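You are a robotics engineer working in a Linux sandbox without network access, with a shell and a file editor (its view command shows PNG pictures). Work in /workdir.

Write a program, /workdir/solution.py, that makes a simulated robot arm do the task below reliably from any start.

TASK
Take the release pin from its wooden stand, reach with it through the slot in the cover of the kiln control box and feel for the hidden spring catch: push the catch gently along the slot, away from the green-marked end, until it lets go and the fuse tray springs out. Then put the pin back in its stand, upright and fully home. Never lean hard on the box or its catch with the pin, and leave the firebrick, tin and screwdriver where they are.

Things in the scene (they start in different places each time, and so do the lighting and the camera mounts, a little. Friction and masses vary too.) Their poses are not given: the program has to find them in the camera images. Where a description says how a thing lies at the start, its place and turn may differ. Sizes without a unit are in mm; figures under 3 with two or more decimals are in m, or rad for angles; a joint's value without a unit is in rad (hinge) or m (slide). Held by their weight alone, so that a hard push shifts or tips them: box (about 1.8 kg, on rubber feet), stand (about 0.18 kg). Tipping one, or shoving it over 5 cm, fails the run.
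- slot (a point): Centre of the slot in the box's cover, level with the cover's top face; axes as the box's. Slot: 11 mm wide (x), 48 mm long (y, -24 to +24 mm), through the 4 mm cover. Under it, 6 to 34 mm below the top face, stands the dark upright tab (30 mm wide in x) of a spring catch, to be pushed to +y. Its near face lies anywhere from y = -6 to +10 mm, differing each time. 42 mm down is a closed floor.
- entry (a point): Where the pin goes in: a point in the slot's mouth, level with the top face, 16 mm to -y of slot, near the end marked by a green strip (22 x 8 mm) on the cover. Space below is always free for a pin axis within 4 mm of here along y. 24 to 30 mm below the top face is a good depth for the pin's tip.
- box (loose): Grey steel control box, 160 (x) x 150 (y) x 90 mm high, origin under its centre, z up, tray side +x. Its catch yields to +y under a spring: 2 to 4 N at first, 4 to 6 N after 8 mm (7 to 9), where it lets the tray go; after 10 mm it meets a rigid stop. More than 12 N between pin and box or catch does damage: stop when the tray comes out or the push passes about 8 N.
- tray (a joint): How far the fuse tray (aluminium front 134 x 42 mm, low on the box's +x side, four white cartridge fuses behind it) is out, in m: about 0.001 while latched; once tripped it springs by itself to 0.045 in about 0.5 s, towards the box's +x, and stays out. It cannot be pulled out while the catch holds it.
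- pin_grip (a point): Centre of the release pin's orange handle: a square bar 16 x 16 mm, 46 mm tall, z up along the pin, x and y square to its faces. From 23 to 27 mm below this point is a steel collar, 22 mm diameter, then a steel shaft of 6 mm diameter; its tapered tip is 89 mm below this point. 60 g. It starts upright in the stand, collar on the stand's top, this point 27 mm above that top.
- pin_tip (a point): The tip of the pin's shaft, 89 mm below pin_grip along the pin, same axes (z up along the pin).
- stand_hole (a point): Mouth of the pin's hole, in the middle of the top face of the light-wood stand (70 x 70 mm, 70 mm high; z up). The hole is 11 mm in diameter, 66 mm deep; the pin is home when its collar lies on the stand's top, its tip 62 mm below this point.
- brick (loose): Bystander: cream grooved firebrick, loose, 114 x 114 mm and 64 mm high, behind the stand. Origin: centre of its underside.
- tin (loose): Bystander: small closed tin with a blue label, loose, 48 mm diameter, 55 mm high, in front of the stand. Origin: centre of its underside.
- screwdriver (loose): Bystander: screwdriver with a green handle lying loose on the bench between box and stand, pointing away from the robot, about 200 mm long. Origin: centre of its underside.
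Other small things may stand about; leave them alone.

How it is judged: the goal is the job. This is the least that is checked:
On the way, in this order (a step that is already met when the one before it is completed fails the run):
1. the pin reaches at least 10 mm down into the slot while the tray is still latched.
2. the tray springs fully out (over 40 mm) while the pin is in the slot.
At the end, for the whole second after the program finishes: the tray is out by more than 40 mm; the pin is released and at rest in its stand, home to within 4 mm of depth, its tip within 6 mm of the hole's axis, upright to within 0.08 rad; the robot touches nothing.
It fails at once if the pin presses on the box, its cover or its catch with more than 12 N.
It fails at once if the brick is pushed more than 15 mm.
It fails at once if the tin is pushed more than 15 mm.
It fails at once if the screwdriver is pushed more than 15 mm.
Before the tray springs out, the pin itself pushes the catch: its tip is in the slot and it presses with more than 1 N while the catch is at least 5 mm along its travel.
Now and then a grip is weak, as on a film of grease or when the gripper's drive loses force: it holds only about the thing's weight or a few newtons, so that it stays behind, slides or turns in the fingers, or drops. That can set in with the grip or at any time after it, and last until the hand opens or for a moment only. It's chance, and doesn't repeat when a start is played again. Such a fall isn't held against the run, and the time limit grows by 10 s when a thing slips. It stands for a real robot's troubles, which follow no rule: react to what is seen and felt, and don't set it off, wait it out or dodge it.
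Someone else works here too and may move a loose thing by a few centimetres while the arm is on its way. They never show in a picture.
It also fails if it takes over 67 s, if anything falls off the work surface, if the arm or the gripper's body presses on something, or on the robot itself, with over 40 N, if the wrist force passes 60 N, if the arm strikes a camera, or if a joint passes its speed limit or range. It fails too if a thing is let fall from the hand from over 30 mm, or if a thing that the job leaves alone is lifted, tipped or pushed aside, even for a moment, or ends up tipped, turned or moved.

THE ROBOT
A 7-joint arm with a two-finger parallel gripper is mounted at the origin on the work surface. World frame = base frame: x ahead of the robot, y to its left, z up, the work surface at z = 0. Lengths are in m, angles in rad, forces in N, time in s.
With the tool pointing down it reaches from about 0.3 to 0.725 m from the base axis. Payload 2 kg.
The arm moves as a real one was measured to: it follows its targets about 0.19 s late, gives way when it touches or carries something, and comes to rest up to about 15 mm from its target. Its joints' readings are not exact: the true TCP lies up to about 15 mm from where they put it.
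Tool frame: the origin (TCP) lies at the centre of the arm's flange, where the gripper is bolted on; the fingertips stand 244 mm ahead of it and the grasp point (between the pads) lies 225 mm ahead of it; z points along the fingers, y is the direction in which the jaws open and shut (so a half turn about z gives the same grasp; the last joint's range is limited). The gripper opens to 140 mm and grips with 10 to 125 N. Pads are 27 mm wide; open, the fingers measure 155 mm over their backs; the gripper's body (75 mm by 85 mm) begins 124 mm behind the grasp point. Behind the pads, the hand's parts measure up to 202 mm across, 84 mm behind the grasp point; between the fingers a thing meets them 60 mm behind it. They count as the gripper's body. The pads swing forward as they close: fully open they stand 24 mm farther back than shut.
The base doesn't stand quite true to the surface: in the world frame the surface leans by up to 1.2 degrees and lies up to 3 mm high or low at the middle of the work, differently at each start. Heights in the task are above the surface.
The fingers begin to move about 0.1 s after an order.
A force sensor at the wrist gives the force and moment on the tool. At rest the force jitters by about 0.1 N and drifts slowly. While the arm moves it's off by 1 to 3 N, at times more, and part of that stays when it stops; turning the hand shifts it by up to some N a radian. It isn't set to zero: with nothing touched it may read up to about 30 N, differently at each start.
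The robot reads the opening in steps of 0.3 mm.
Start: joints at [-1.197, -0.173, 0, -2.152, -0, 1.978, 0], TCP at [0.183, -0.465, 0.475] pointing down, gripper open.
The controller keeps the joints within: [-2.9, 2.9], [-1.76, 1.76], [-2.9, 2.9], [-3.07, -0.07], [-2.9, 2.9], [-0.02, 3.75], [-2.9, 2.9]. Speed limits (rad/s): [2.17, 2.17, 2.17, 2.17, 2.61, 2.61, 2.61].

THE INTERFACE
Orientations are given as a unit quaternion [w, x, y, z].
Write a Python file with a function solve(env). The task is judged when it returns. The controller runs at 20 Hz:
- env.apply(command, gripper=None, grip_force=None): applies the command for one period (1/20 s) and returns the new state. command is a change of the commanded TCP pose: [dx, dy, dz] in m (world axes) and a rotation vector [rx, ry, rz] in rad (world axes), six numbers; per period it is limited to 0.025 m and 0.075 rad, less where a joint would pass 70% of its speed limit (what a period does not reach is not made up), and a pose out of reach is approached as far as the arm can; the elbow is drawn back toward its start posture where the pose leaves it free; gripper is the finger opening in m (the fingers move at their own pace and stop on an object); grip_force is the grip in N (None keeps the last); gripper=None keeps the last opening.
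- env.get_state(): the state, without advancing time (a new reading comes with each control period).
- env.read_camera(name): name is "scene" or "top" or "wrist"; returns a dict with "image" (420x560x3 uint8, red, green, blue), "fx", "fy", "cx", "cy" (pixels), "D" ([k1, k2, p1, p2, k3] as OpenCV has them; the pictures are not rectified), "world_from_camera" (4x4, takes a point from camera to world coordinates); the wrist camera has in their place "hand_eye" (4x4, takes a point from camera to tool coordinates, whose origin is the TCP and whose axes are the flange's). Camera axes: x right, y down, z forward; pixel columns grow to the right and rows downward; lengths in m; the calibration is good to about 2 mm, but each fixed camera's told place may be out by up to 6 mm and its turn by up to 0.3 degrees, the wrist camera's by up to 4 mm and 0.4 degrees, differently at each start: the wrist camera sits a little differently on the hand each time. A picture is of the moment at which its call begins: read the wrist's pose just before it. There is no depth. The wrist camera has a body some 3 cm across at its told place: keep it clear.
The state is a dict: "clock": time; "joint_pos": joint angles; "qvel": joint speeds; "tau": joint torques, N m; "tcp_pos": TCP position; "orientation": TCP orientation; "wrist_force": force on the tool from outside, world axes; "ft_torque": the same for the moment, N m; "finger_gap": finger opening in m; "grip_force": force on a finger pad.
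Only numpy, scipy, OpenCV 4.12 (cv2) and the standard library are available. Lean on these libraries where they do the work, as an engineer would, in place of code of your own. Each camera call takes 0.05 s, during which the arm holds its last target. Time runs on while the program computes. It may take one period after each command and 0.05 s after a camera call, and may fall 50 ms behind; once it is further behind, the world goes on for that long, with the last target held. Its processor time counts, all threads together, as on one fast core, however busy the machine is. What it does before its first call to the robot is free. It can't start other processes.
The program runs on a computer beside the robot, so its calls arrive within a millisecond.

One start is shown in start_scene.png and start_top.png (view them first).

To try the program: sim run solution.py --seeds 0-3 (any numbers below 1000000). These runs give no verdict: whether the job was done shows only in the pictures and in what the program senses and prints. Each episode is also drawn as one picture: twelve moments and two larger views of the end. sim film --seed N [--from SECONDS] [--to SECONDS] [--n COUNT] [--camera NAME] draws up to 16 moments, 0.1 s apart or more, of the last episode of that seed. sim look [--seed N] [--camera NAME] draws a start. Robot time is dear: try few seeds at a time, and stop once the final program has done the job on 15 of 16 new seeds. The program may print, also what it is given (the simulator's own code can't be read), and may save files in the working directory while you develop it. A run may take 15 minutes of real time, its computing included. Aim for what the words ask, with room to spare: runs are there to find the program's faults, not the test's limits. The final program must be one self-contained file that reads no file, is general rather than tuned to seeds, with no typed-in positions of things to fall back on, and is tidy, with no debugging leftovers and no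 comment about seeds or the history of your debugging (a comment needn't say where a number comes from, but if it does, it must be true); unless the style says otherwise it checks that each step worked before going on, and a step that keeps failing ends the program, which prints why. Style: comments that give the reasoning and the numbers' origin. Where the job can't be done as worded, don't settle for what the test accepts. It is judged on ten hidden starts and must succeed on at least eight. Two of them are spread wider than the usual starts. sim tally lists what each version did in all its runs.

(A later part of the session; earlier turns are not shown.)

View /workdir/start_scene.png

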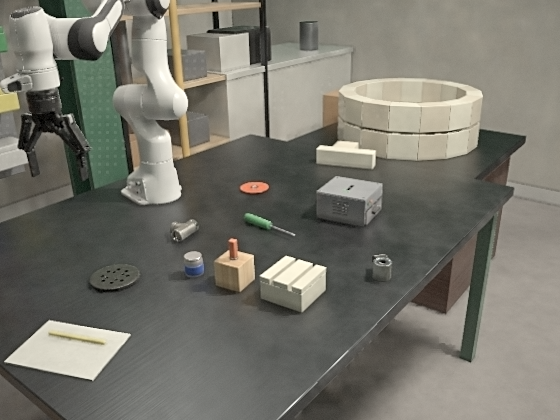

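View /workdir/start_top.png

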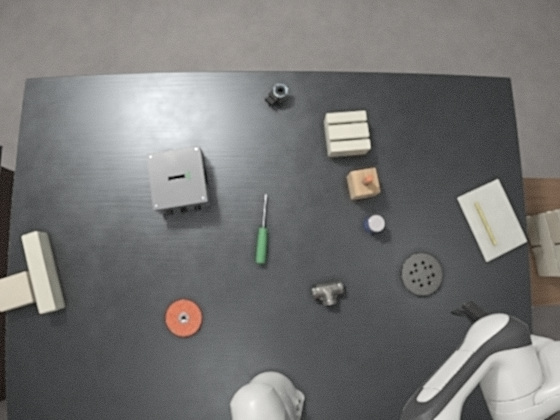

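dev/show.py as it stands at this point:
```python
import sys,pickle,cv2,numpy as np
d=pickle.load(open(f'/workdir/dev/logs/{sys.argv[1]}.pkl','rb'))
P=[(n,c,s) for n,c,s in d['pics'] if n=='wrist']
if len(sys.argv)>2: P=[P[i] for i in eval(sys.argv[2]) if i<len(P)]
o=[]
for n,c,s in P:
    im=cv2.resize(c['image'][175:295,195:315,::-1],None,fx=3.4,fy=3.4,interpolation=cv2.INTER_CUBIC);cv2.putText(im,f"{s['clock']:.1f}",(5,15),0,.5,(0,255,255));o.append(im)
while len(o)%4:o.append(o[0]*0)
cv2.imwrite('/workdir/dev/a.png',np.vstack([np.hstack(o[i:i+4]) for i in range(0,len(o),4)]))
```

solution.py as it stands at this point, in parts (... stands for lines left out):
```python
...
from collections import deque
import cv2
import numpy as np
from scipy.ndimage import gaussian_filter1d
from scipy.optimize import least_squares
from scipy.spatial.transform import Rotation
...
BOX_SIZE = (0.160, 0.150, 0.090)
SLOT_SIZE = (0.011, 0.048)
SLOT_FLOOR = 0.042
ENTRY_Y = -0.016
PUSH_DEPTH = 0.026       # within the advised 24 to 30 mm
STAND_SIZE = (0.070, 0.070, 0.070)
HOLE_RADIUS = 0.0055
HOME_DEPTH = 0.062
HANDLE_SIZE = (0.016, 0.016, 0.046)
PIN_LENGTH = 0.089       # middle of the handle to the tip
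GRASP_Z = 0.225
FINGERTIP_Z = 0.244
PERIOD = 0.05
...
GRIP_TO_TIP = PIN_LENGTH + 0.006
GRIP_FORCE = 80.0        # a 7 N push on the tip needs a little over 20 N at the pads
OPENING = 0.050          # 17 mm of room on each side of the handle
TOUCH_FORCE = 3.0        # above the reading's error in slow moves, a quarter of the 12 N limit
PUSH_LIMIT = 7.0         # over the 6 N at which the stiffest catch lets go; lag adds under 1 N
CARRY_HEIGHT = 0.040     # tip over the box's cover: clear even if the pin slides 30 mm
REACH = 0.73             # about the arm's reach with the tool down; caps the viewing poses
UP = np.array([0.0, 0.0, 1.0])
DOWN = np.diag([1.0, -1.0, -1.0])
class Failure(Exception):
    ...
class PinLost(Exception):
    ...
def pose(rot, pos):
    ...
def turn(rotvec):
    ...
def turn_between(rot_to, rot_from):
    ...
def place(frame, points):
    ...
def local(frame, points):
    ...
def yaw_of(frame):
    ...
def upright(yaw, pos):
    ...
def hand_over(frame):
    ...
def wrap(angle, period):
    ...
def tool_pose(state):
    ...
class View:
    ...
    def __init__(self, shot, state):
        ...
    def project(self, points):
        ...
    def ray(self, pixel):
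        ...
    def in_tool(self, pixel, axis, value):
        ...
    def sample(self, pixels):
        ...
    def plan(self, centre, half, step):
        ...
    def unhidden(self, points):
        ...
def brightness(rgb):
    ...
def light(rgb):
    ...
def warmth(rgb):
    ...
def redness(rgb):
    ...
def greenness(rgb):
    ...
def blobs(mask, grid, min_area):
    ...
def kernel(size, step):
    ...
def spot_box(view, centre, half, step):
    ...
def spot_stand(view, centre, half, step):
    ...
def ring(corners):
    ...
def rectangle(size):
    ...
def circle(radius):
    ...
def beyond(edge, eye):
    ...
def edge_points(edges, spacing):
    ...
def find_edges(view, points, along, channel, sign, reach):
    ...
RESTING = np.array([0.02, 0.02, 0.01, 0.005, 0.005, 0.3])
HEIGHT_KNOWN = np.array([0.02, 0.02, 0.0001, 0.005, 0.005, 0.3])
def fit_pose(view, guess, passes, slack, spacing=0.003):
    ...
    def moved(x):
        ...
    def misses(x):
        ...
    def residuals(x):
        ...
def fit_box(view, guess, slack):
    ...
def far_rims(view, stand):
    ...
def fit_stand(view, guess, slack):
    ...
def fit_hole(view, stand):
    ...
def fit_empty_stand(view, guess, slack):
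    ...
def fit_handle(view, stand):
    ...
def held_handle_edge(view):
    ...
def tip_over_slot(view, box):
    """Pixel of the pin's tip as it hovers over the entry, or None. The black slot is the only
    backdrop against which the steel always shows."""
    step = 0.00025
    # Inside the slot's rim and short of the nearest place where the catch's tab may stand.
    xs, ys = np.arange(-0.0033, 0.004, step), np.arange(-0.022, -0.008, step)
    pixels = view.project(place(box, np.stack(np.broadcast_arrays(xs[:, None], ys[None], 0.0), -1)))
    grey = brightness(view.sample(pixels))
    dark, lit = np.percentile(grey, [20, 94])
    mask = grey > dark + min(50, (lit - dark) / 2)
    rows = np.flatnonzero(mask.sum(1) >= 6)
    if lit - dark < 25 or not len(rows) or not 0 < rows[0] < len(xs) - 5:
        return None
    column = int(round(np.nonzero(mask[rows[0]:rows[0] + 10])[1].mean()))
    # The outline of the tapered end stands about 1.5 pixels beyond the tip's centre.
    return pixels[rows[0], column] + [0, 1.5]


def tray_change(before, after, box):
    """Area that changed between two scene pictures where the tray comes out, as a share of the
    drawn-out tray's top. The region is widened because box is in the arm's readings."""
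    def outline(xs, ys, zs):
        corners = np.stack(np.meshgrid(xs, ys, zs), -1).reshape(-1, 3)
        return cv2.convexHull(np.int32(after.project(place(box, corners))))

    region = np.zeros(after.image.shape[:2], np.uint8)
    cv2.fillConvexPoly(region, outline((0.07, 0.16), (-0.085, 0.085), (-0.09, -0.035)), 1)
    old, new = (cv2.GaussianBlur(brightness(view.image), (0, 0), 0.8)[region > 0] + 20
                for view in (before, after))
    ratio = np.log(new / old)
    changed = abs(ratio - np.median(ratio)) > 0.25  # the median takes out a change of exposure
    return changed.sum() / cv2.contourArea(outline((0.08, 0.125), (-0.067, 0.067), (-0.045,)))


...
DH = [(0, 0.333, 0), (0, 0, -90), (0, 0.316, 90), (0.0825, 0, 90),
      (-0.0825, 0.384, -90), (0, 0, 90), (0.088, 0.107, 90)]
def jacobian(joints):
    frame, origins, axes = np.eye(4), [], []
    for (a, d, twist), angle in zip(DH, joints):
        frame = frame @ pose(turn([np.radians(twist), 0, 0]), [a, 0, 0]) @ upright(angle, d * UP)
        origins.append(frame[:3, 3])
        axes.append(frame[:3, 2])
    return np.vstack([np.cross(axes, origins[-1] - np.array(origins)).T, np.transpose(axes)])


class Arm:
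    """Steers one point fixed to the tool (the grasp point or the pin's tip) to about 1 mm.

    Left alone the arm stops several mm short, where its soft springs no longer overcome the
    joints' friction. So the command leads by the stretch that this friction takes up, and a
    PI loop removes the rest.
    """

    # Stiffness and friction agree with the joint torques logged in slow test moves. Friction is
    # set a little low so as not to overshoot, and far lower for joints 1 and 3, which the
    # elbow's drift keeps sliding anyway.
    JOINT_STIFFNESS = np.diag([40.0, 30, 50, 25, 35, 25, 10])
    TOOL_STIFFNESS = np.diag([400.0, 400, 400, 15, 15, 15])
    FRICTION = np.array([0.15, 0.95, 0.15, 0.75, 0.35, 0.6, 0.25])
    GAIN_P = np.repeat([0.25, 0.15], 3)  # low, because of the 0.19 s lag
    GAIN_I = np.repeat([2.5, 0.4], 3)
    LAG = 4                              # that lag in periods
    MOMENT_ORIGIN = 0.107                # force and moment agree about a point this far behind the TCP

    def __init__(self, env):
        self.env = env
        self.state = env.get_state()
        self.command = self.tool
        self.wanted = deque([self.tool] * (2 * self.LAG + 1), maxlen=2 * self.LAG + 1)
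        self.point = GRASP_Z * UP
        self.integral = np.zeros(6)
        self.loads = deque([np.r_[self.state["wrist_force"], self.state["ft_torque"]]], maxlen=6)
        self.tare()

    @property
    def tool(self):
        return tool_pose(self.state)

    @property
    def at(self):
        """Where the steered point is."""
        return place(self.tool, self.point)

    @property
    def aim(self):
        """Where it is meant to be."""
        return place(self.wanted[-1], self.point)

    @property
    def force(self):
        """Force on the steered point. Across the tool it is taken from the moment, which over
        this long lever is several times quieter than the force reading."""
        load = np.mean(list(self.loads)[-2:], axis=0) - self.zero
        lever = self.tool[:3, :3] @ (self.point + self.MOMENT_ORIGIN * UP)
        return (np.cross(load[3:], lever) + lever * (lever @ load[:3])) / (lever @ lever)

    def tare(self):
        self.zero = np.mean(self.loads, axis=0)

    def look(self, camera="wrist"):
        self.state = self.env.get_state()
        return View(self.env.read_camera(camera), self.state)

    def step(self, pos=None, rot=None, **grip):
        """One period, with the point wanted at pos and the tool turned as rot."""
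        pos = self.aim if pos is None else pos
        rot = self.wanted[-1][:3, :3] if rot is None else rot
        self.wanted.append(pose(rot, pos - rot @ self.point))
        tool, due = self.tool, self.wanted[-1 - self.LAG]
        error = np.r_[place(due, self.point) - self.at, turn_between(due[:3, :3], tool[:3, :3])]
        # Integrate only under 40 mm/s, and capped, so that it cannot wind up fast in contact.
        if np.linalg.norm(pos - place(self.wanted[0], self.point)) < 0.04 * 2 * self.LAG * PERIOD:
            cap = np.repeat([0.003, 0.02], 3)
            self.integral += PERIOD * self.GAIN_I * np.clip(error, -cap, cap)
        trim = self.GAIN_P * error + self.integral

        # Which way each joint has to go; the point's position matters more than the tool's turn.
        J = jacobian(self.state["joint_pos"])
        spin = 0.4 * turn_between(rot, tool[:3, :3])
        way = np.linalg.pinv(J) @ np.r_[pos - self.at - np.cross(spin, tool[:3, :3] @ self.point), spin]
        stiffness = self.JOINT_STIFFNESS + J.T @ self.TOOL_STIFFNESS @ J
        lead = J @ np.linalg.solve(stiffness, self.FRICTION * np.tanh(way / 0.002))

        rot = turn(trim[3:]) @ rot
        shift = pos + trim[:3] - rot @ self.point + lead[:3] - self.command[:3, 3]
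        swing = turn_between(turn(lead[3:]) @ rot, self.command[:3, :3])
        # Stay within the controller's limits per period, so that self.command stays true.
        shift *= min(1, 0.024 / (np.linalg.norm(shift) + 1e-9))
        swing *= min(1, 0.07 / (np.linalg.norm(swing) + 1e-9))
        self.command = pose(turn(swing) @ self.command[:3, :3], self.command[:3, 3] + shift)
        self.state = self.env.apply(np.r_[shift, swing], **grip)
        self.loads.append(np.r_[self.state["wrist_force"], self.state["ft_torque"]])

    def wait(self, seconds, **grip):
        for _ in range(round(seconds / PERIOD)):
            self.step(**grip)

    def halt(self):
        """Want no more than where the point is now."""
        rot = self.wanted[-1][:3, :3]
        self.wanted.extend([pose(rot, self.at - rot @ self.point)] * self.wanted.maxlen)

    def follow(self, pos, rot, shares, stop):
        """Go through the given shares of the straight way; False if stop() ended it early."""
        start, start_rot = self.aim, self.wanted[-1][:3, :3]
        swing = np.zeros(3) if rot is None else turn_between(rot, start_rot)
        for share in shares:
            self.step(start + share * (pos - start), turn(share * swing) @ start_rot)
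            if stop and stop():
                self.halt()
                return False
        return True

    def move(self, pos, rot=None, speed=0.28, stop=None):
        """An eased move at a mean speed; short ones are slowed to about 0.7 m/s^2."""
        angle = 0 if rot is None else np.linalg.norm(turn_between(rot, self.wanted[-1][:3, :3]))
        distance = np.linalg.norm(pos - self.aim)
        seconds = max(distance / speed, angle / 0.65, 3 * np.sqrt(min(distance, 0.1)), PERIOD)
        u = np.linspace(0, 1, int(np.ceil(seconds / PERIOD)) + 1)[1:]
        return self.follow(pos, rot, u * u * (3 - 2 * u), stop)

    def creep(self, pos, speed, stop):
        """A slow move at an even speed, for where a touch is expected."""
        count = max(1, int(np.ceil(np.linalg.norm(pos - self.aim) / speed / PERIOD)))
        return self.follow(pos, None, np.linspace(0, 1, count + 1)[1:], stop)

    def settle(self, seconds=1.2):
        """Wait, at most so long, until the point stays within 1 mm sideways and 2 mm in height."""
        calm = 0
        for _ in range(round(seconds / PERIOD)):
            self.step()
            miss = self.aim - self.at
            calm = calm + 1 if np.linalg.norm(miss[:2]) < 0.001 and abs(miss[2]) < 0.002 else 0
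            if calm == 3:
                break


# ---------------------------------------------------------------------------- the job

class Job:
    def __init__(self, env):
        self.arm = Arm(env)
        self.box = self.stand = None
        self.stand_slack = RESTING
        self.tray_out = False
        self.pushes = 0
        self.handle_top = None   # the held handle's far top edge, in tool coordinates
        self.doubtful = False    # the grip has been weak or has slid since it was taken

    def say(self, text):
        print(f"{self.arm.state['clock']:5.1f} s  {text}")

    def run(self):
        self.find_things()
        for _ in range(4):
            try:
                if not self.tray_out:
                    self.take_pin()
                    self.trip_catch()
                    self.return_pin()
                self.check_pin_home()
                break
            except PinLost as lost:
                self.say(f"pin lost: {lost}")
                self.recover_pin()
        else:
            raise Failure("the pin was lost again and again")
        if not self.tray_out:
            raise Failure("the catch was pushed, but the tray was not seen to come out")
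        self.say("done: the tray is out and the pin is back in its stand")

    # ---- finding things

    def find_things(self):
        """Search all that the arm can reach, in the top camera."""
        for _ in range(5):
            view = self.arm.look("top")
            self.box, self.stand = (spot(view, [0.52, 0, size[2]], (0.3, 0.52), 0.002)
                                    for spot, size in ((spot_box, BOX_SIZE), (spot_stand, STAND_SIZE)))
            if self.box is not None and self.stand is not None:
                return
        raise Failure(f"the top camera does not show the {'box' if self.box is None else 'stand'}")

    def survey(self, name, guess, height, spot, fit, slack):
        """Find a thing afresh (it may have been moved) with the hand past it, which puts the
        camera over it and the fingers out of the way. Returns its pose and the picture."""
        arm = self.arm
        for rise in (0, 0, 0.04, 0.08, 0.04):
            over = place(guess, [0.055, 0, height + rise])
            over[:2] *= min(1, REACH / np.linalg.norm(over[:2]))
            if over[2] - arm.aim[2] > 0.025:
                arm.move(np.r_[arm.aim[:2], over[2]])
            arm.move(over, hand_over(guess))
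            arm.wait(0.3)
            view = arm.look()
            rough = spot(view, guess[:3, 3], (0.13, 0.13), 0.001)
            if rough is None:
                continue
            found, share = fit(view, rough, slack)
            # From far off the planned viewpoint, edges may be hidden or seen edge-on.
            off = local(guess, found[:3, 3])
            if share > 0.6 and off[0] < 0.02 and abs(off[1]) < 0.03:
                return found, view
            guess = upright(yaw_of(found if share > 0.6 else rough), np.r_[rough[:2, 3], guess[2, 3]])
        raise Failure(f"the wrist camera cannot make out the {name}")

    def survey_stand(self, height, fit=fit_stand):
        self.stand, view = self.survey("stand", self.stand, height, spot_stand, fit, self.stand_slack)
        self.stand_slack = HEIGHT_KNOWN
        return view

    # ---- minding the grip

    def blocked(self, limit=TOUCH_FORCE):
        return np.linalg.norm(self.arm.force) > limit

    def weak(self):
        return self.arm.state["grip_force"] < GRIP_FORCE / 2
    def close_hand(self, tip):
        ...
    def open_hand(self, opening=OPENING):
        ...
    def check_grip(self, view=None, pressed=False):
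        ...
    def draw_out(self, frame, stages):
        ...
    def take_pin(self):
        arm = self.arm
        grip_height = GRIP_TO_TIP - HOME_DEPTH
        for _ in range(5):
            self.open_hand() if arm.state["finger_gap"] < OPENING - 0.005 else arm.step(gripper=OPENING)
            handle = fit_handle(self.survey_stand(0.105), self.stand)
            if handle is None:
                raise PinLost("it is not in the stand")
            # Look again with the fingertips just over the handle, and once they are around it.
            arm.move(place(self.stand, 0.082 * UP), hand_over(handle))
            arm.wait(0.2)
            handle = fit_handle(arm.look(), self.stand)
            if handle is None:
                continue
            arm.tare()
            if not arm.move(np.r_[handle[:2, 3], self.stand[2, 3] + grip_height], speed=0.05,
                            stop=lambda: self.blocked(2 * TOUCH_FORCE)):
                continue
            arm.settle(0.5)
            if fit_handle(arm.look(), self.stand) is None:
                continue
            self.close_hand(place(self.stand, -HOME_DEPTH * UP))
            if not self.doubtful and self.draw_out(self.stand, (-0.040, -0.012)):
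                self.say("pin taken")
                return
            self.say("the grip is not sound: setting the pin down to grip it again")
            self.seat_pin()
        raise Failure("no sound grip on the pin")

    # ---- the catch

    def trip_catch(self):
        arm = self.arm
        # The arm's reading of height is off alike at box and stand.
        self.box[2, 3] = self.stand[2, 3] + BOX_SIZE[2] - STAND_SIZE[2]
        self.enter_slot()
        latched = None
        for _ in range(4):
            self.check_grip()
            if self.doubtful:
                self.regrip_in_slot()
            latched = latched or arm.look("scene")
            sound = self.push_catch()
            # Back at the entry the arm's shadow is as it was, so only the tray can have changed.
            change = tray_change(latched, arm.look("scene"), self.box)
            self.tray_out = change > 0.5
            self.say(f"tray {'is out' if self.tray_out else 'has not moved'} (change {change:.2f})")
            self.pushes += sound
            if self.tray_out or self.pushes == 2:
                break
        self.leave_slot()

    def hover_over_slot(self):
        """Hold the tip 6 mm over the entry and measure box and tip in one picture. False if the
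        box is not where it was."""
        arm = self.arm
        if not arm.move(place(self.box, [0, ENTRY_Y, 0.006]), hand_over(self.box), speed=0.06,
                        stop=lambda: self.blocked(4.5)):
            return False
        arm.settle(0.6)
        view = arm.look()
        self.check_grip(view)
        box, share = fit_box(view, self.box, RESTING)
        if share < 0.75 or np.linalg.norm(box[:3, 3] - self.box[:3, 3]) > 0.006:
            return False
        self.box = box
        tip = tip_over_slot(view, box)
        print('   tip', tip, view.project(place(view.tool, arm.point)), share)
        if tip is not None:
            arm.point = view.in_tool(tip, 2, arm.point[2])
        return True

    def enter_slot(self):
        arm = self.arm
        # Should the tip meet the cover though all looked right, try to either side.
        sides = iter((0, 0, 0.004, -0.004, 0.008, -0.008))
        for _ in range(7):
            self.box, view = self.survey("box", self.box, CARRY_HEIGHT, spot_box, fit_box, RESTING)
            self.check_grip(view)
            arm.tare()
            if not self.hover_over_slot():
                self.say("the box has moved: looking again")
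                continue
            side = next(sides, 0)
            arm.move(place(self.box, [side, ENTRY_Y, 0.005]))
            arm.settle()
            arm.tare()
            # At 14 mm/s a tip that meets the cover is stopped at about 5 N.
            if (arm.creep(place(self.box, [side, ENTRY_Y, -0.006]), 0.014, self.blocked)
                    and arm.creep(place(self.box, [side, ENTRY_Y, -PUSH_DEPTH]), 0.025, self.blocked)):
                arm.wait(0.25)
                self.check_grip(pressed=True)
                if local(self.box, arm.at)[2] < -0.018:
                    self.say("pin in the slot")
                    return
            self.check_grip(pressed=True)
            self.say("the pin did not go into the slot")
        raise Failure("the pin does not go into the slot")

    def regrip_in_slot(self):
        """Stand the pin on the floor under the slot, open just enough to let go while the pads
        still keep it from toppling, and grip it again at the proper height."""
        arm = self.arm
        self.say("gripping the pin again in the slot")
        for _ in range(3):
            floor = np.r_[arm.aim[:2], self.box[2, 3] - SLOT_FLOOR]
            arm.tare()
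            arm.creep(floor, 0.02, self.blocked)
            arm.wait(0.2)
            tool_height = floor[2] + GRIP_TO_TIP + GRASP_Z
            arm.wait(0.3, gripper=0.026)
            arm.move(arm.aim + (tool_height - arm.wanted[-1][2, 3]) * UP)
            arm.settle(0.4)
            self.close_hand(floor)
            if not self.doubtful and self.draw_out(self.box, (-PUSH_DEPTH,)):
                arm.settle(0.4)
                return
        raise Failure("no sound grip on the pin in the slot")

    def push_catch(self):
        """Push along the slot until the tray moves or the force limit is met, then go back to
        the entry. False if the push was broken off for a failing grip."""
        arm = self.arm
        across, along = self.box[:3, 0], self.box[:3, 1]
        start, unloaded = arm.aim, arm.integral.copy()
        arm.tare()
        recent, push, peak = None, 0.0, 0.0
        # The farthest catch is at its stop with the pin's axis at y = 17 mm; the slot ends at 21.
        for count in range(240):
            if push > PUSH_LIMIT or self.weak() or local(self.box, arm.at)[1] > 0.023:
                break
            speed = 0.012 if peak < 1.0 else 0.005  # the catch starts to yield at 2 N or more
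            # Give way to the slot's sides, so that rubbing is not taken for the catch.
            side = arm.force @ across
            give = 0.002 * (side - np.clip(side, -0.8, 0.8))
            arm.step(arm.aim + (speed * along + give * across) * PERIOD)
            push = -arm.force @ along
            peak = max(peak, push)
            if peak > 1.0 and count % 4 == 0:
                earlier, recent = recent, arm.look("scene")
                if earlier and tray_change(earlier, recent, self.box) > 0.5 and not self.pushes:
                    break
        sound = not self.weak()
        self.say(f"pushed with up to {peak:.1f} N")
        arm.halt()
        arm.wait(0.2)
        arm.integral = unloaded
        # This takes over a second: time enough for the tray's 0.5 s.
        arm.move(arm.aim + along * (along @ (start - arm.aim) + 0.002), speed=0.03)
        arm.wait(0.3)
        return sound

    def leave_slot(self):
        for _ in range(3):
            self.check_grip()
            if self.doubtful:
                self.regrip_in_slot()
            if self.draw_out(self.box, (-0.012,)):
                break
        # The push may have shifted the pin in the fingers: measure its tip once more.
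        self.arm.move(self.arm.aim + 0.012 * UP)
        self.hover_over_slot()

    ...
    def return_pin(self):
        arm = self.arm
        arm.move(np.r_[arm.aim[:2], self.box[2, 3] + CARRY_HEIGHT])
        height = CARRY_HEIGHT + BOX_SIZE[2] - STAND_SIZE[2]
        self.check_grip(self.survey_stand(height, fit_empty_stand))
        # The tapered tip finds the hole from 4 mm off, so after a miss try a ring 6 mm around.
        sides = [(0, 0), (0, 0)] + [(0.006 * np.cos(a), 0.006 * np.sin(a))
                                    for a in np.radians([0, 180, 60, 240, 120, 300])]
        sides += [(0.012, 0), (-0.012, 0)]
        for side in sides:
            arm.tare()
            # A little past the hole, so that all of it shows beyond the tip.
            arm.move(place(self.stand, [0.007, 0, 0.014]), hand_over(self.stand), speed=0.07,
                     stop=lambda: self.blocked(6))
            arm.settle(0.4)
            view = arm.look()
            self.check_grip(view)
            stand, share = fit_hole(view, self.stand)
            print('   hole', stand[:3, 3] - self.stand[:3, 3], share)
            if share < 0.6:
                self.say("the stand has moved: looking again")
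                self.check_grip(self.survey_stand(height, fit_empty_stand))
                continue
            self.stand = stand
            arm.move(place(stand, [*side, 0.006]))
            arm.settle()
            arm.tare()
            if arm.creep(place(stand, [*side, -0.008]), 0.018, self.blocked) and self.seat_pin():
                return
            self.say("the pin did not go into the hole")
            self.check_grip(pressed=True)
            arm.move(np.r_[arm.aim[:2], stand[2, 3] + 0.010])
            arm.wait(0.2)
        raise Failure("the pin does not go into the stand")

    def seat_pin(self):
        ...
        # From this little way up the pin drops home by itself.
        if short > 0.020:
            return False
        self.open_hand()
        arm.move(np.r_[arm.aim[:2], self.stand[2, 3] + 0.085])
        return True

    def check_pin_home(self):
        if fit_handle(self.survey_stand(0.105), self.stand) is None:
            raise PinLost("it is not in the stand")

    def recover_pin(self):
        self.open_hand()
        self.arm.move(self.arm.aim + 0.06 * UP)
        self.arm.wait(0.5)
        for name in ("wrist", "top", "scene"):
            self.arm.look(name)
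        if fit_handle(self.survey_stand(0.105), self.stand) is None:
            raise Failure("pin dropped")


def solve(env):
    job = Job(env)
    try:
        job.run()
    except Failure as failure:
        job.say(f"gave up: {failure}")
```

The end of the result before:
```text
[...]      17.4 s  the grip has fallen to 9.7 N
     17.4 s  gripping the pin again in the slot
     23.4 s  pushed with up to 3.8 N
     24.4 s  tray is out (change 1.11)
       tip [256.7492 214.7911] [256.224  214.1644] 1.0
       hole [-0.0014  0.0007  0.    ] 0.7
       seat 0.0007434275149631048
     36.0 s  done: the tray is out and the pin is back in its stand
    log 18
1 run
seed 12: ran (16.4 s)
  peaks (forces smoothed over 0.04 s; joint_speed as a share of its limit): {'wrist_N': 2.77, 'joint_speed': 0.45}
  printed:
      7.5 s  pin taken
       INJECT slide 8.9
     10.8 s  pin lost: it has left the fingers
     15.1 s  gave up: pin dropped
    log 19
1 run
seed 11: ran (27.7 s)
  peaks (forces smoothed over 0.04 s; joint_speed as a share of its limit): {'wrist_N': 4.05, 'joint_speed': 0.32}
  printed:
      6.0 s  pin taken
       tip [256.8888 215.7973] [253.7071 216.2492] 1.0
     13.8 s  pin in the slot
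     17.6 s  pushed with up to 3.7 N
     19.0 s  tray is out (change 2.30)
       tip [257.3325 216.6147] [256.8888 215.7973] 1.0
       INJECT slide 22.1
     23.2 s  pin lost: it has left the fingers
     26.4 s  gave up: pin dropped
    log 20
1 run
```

```bash
cd /workdir; python3 - <<'E'
import pickle,cv2,numpy as np
o=[]
for l in (19,20):
    P=pickle.load(open(f'dev/logs/{l}.pkl','rb'))['pics']
    o.append(np.hstack([c['image'][...,::-1] for n,c,s in P[-4:-1]]))
cv2.imwrite('dev/c.png',np.vstack(o))
E
python3 dev/show.py 18 'range(6,22)'
```

View /workdir/dev/c.png

View /workdir/dev/a.png

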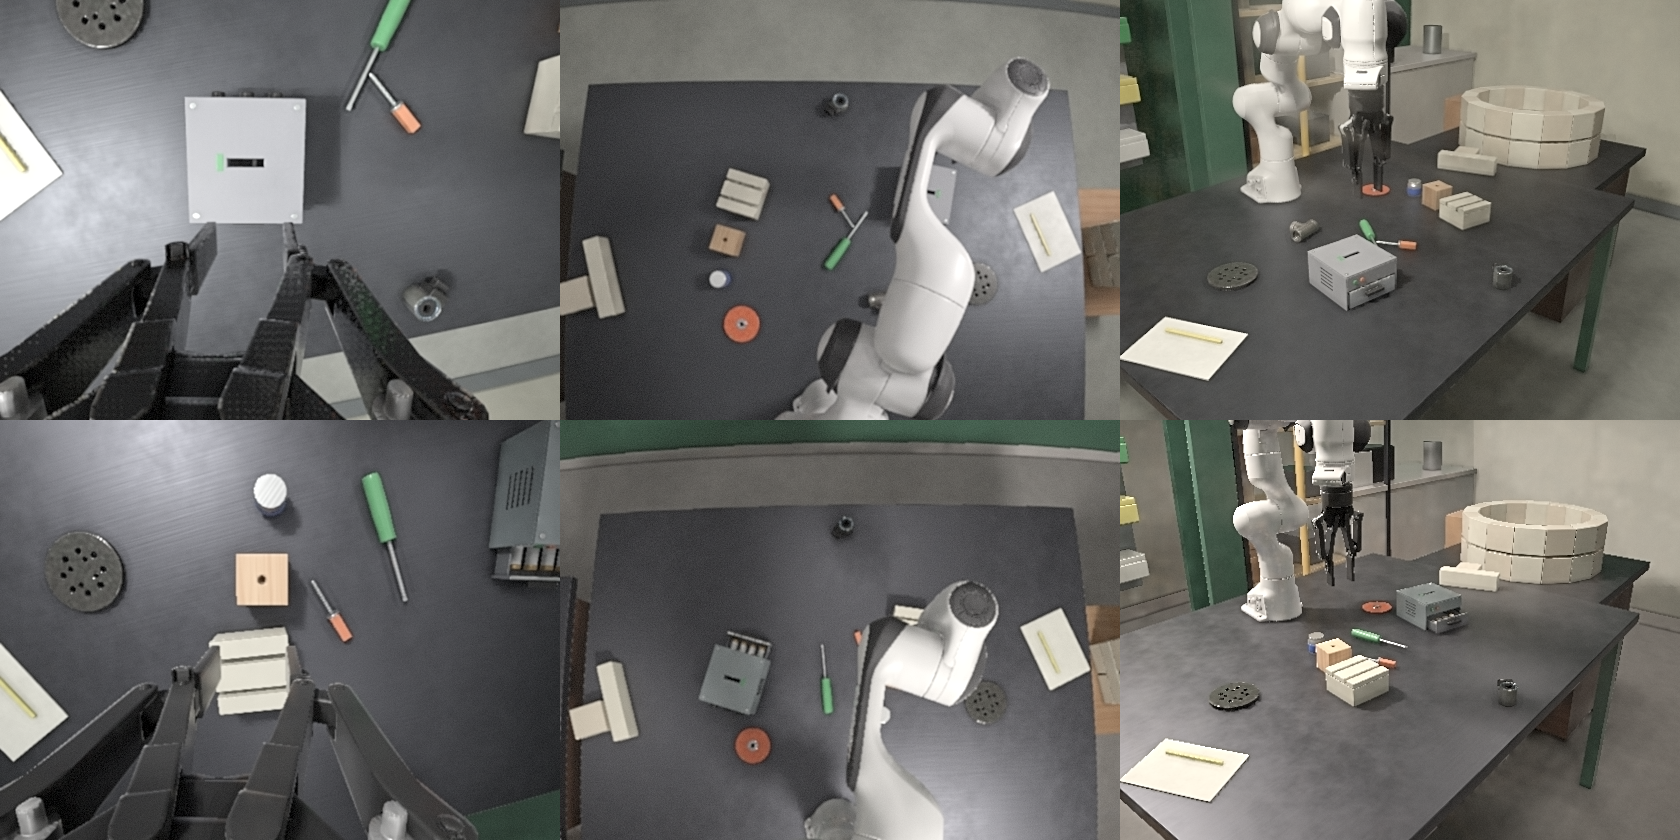

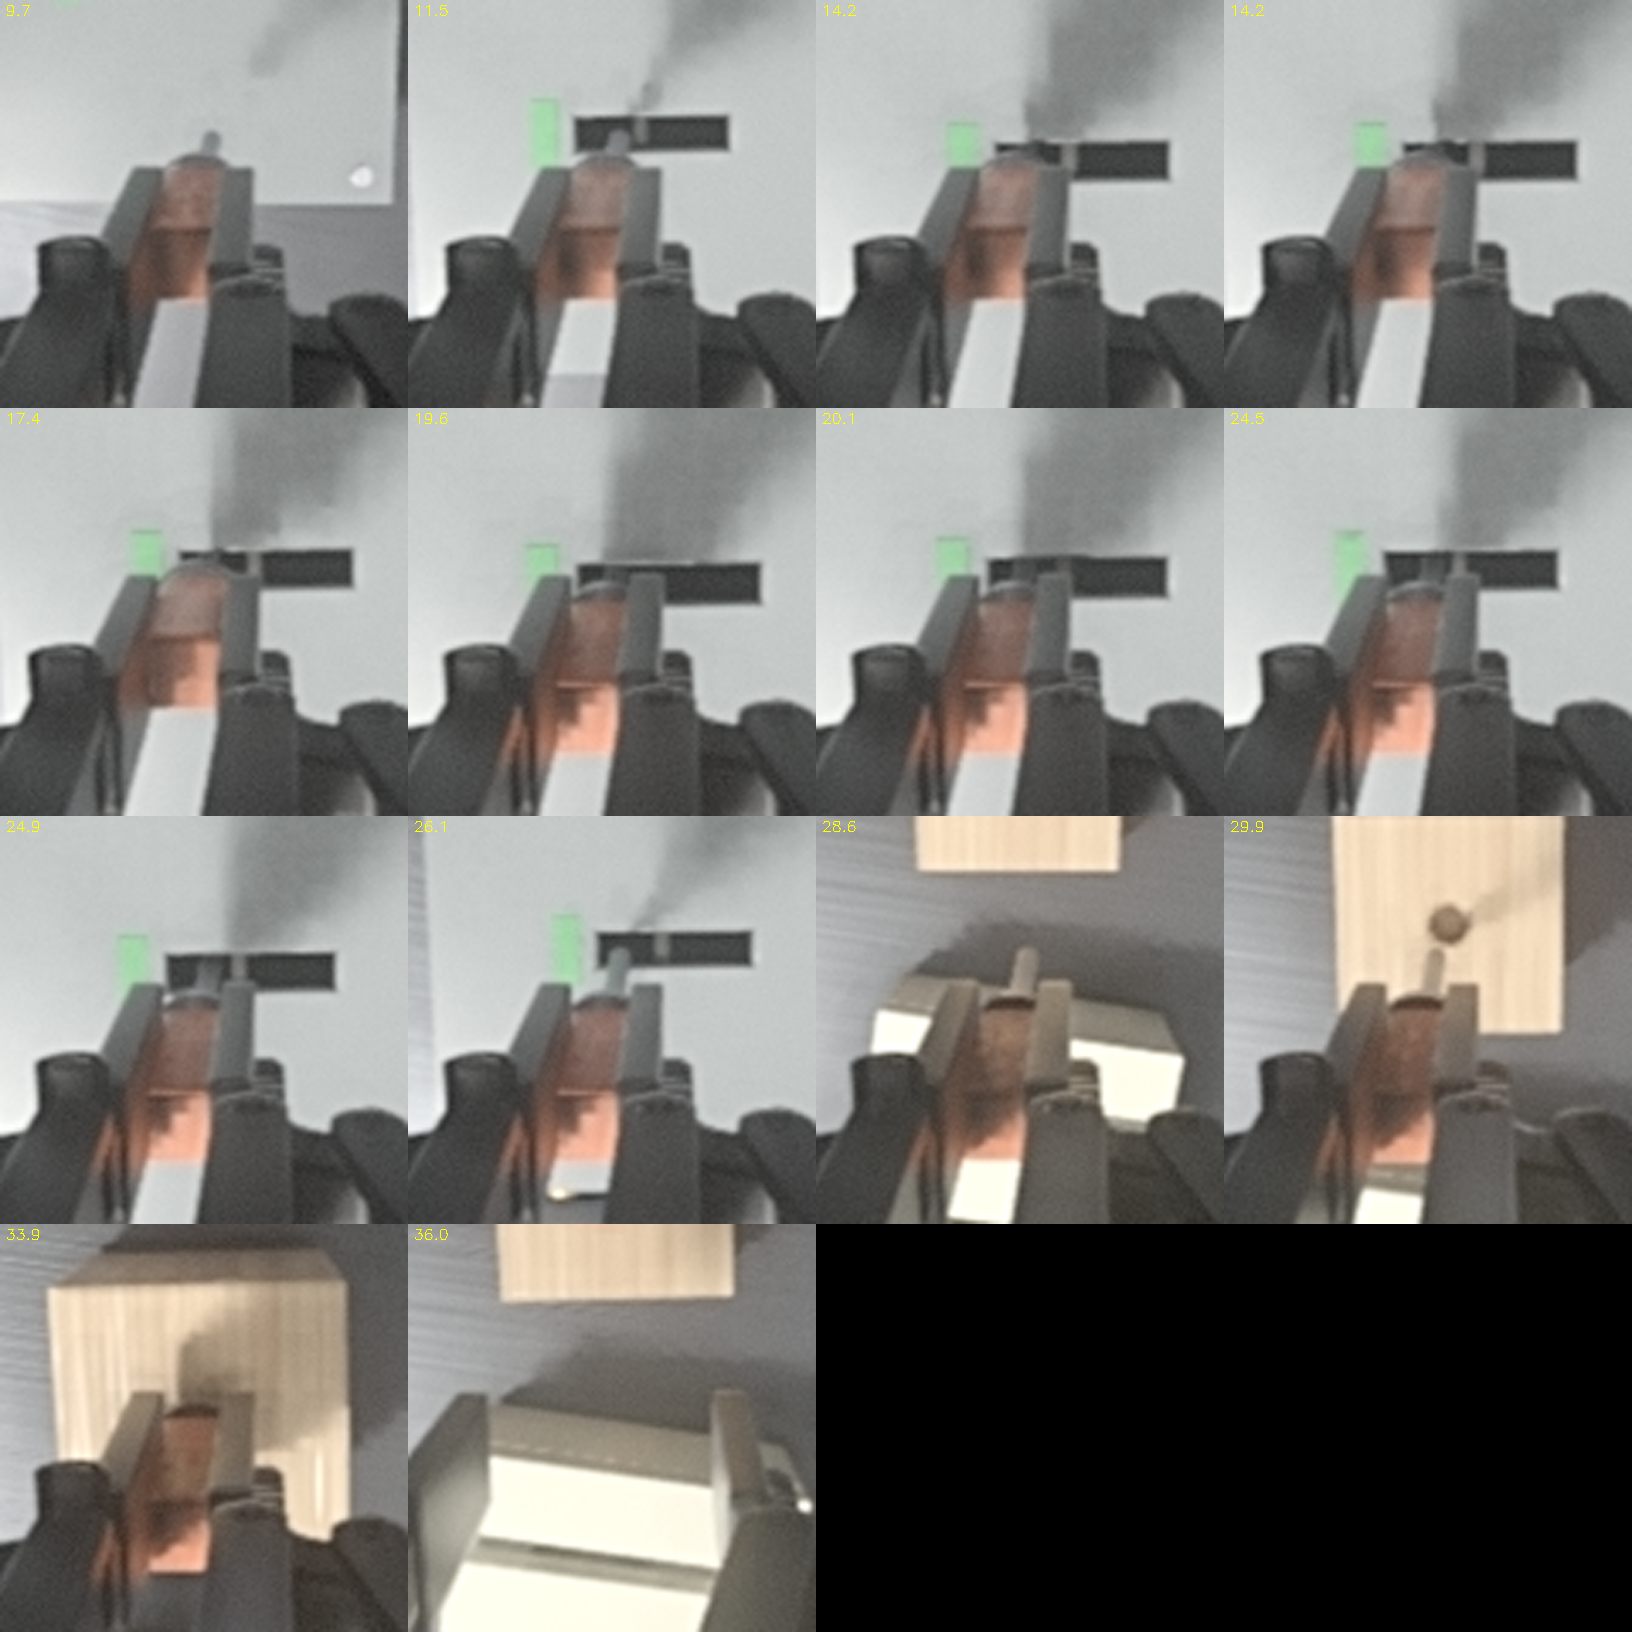

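```bash
cd /workdir; python3 - <<'E'
s=open('solution.py').read()
s=s.replace('''    rows = np.flatnonzero(mask.sum(1) >= 6)
''','''    # What reaches in from either end is the blur of the tab or of the slot's rim.
    mask &= ~np.logical_and.accumulate(mask, 1) & ~np.logical_and.accumulate(mask[:, ::-1], 1)[:, ::-1]
    rows = np.flatnonzero(mask.sum(1) >= 6)
''')
a=s.index('class Job:');b=s.index('    # ---- finding things')
s=s[:a]+'''class Job:
    def __init__(self, env):
        self.arm = Arm(env)
        self.box = self.stand = None
        self.stand_slack = RESTING
        self.latched = None      # scene picture from before the first push
        self.tray_out = False
        self.pushes = 0          # those made with a sound grip
        self.handle_top = None   # the held handle's far top edge, in tool coordinates
        self.doubtful = False    # the grip has been weak or has slid since it was taken

    def say(self, text):
        print(f"{self.arm.state['clock']:5.1f} s  {text}")

    def run(self):
        self.find_things()
        in_slot = False
        for _ in range(4):
            try:
                if not in_slot and not self.tray_out:
                    self.take_pin()
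                    self.enter_slot()
                    in_slot = True
                if in_slot:
                    self.trip_catch()
                    self.leave_slot()
                    self.return_pin()
                    self.find_pin_in_stand()
                break
            except PinLost as lost:
                self.say(f"pin lost: {lost}")
                in_slot = self.recover_pin()
        else:
            raise Failure("the pin was lost again and again")
        if not self.tray_out:
            raise Failure("the catch was pushed, but the tray was not seen to come out")
        self.say("done: the tray is out and the pin is back in its stand")

'''+s[b:]
s=s.replace('''    # ---- minding the grip
''','''    def find_pin_in_stand(self):
        """Pose of the handle's top, seen with the fingertips 35 mm above it."""
        for _ in range(2):
            handle = fit_handle(self.survey_stand(0.105), self.stand)
            if handle is not None:
                return handle
        raise Failure("the pin is not in the stand; if it fell and lies flat, it cannot be set upright")

    # ---- minding the grip
''')
s=s.replace('''        for _ in range(5):
            self.open_hand() if arm.state["finger_gap"] < OPENING - 0.005 else arm.step(gripper=OPENING)
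            handle = fit_handle(self.survey_stand(0.105), self.stand)
            if handle is None:
                raise PinLost("it is not in the stand")
''','''        arm.step(gripper=OPENING)
        for _ in range(5):
            handle = self.find_pin_in_stand()
''')
s=s.replace('''            self.close_hand(place(self.stand, -HOME_DEPTH * UP))
''','''            self.close_hand(place(self.stand, -HOME_DEPTH * UP))
            arm.point[1] = 0  # the jaws have centred it
''').replace('''            self.seat_pin()
        raise Failure("no sound grip on the pin")''','''            if not self.seat_pin():
                raise Failure("the pin sticks in the stand's hole")
        raise Failure("no sound grip on the pin")''')
a=s.index('    def trip_catch');b=s.index('    def hover_over_slot')
s=s[:a]+s[b:]
s=s.replace('''    def push_catch(self):''','''    def trip_catch(self):
        """Push until the tray is seen to be out, but no more than twice with a sound grip."""
        arm = self.arm
        for _ in range(4):
            if self.tray_out or self.pushes == 2:
                return
            self.check_grip()
            if self.doubtful:
                self.regrip_in_slot()
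            self.latched = self.latched or arm.look("scene")
            self.pushes += self.push_catch()
            # Back at the entry the arm's shadow is as it was, so only the tray can have changed.
            self.tray_out = tray_moved(self.latched, arm.look("scene"), self.box)
            self.say("the tray is out" if self.tray_out else "the tray has not moved")

    def push_catch(self):''')
s=s.replace("tray_change(earlier, recent, self.box) > 0.5 and not self.pushes:","not self.pushes and tray_moved(earlier, recent, self.box):")
s=s.replace("                earlier, recent = recent","                # A second push trusts force alone, in case the first was stopped by a false sight.\n                earlier, recent = recent")
s=s.replace('''def tray_change(before, after, box):
    """Area that changed between two scene pictures where the tray comes out, as a share of the
    drawn-out tray's top. The region is widened because box is in the arm's readings."""''','''def tray_moved(before, after, box):
    """Whether, in front of the box, an area over half that of the drawn-out tray's top differs
    between two scene pictures. The region is generous because box is in the arm's readings."""''')
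s=s.replace("changed.sum() / cv2.contourArea","changed.sum() > 0.5 * cv2.contourArea")
s=s.replace('''        # Should the tip meet''','''        # The arm's reading of height is off about alike at box and stand.
        self.box[2, 3] = self.stand[2, 3] + BOX_SIZE[2] - STAND_SIZE[2]
        # Should the tip meet''')
a=s.index('            floor = np.r_[arm.aim');b=s.index('            self.close_hand(floor)')
s=s[:a]+'''            floor = np.r_[arm.aim[:2], self.box[2, 3] - SLOT_FLOOR]
            # A pin that has slid meets the floor early; the hand goes the rest of the way open.
            goal = floor + (GRASP_Z + GRIP_TO_TIP - arm.point[2]) * UP
            arm.tare()
            arm.creep(goal, 0.018, self.blocked)
            arm.wait(0.2)
            arm.wait(0.3, gripper=0.026)
            arm.move(goal)
            arm.settle(0.4)
'''+s[b:]
s=s.replace("self.draw_out(self.box, (-0.012,))","self.draw_out(self.box, (-0.018, -0.008))").replace("self.arm.move(self.arm.aim + 0.012 * UP)\n        self.hover_over_slot()","self.hover_over_slot()")
a=s.index('    def check_pin_home');b=s.index('def solve')
s=s[:a]+'''    def recover_pin(self):
        """Look for a lost pin where it can have stayed upright. True if it was in the slot and is
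        held again, False if it is in the stand."""
        arm = self.arm
        self.open_hand()
        entry = place(self.box, [0, ENTRY_Y, 0])
        if np.linalg.norm((arm.aim - entry)[:2]) < 0.02:
            # Standing in the slot it can lean only along it, so wide-open jaws sweep it upright.
            arm.move(entry + 0.11 * UP, hand_over(self.box))
            arm.wait(0.6, gripper=0.14)
            arm.tare()
            floor = entry - SLOT_FLOOR * UP
            if arm.move(floor + GRIP_TO_TIP * UP, speed=0.04, stop=lambda: self.blocked(2 * TOUCH_FORCE)):
                arm.settle()
                for gap in np.arange(0.135, 0.025, -0.005):
                    arm.step(gripper=gap)
                try:
                    self.close_hand(floor)
                    self.draw_out(self.box, (-PUSH_DEPTH,))
                    return True
                except PinLost:
                    self.open_hand()
        arm.move(np.r_[arm.aim[:2], self.box[2, 3] + 0.11])
        self.find_pin_in_stand()
        return False


'''+s[b:]
import re
s=re.sub(r"\n *print\('   .*","",s)
open('solution.py','w').write(s)
E
rm -f pics/look_*; for s in $(seq 100 219); do sim look --seed $s --camera top; done > dev/looks.txt; head -2 dev/looks.txt; cat > dev/t7.py <<'E'
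import sys;sys.path.insert(0,'/workdir')
from solution import *
import pickle
d=pickle.load(open('/workdir/dev/start0.pkl','rb'));np.set_printoptions(precision=3,suppress=True);R=[];o=[]
for i,l in enumerate(open('/workdir/dev/looks.txt')):
    c=dict(d['top']);c['image']=cv2.imread(l.split()[-1])[...,::-1];v=View(c,d['s'])
    b=spot_box(v,[.52,0,.09],(.3,.52),.002);s=spot_stand(v,[.52,0,.07],(.3,.52),.002)
    if b is None or s is None: print(100+i,l,b is None,s is None);continue
    R.append([*b[:2,3],np.degrees(yaw_of(b)),*s[:2,3],np.degrees(yaw_of(s)),np.linalg.norm(s[:2,3]),np.linalg.norm(s[:2,3]-b[:2,3])])
    for f in (b,s):
        im=v.sample(v.project(place(f,np.stack(np.broadcast_arrays(np.linspace(-.1,.1,64)[None],np.linspace(-.1,.1,64)[:,None],0.),-1))));o.append(im[...,::-1].astype(np.uint8))
R=np.array(R);print(R.min(0),R.max(0),100+R.argmin(0),100+R.argmax(0),sep='\n')
while len(o)%20:o.append(o[0]*0)
cv2.imwrite('/workdir/dev/a.png',np.vstack([np.hstack(o[i:i+20]) for i in range(0,len(o),20)]))
E
python3 dev/t7.py
```

View /workdir/dev/a.png

```text
picture: /workdir/pics/look_38.png
picture: /workdir/pics/look_39.png
[  0.4    -0.331 -17.354   0.416  -0.32  -21.251   0.455   0.204]
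[ 0.699  0.325 18.435  0.719  0.319 21.038  0.725  0.592]
[195 147 112 188 149 160 190 214]
[186 150 126 101 213 158 101 188]
```

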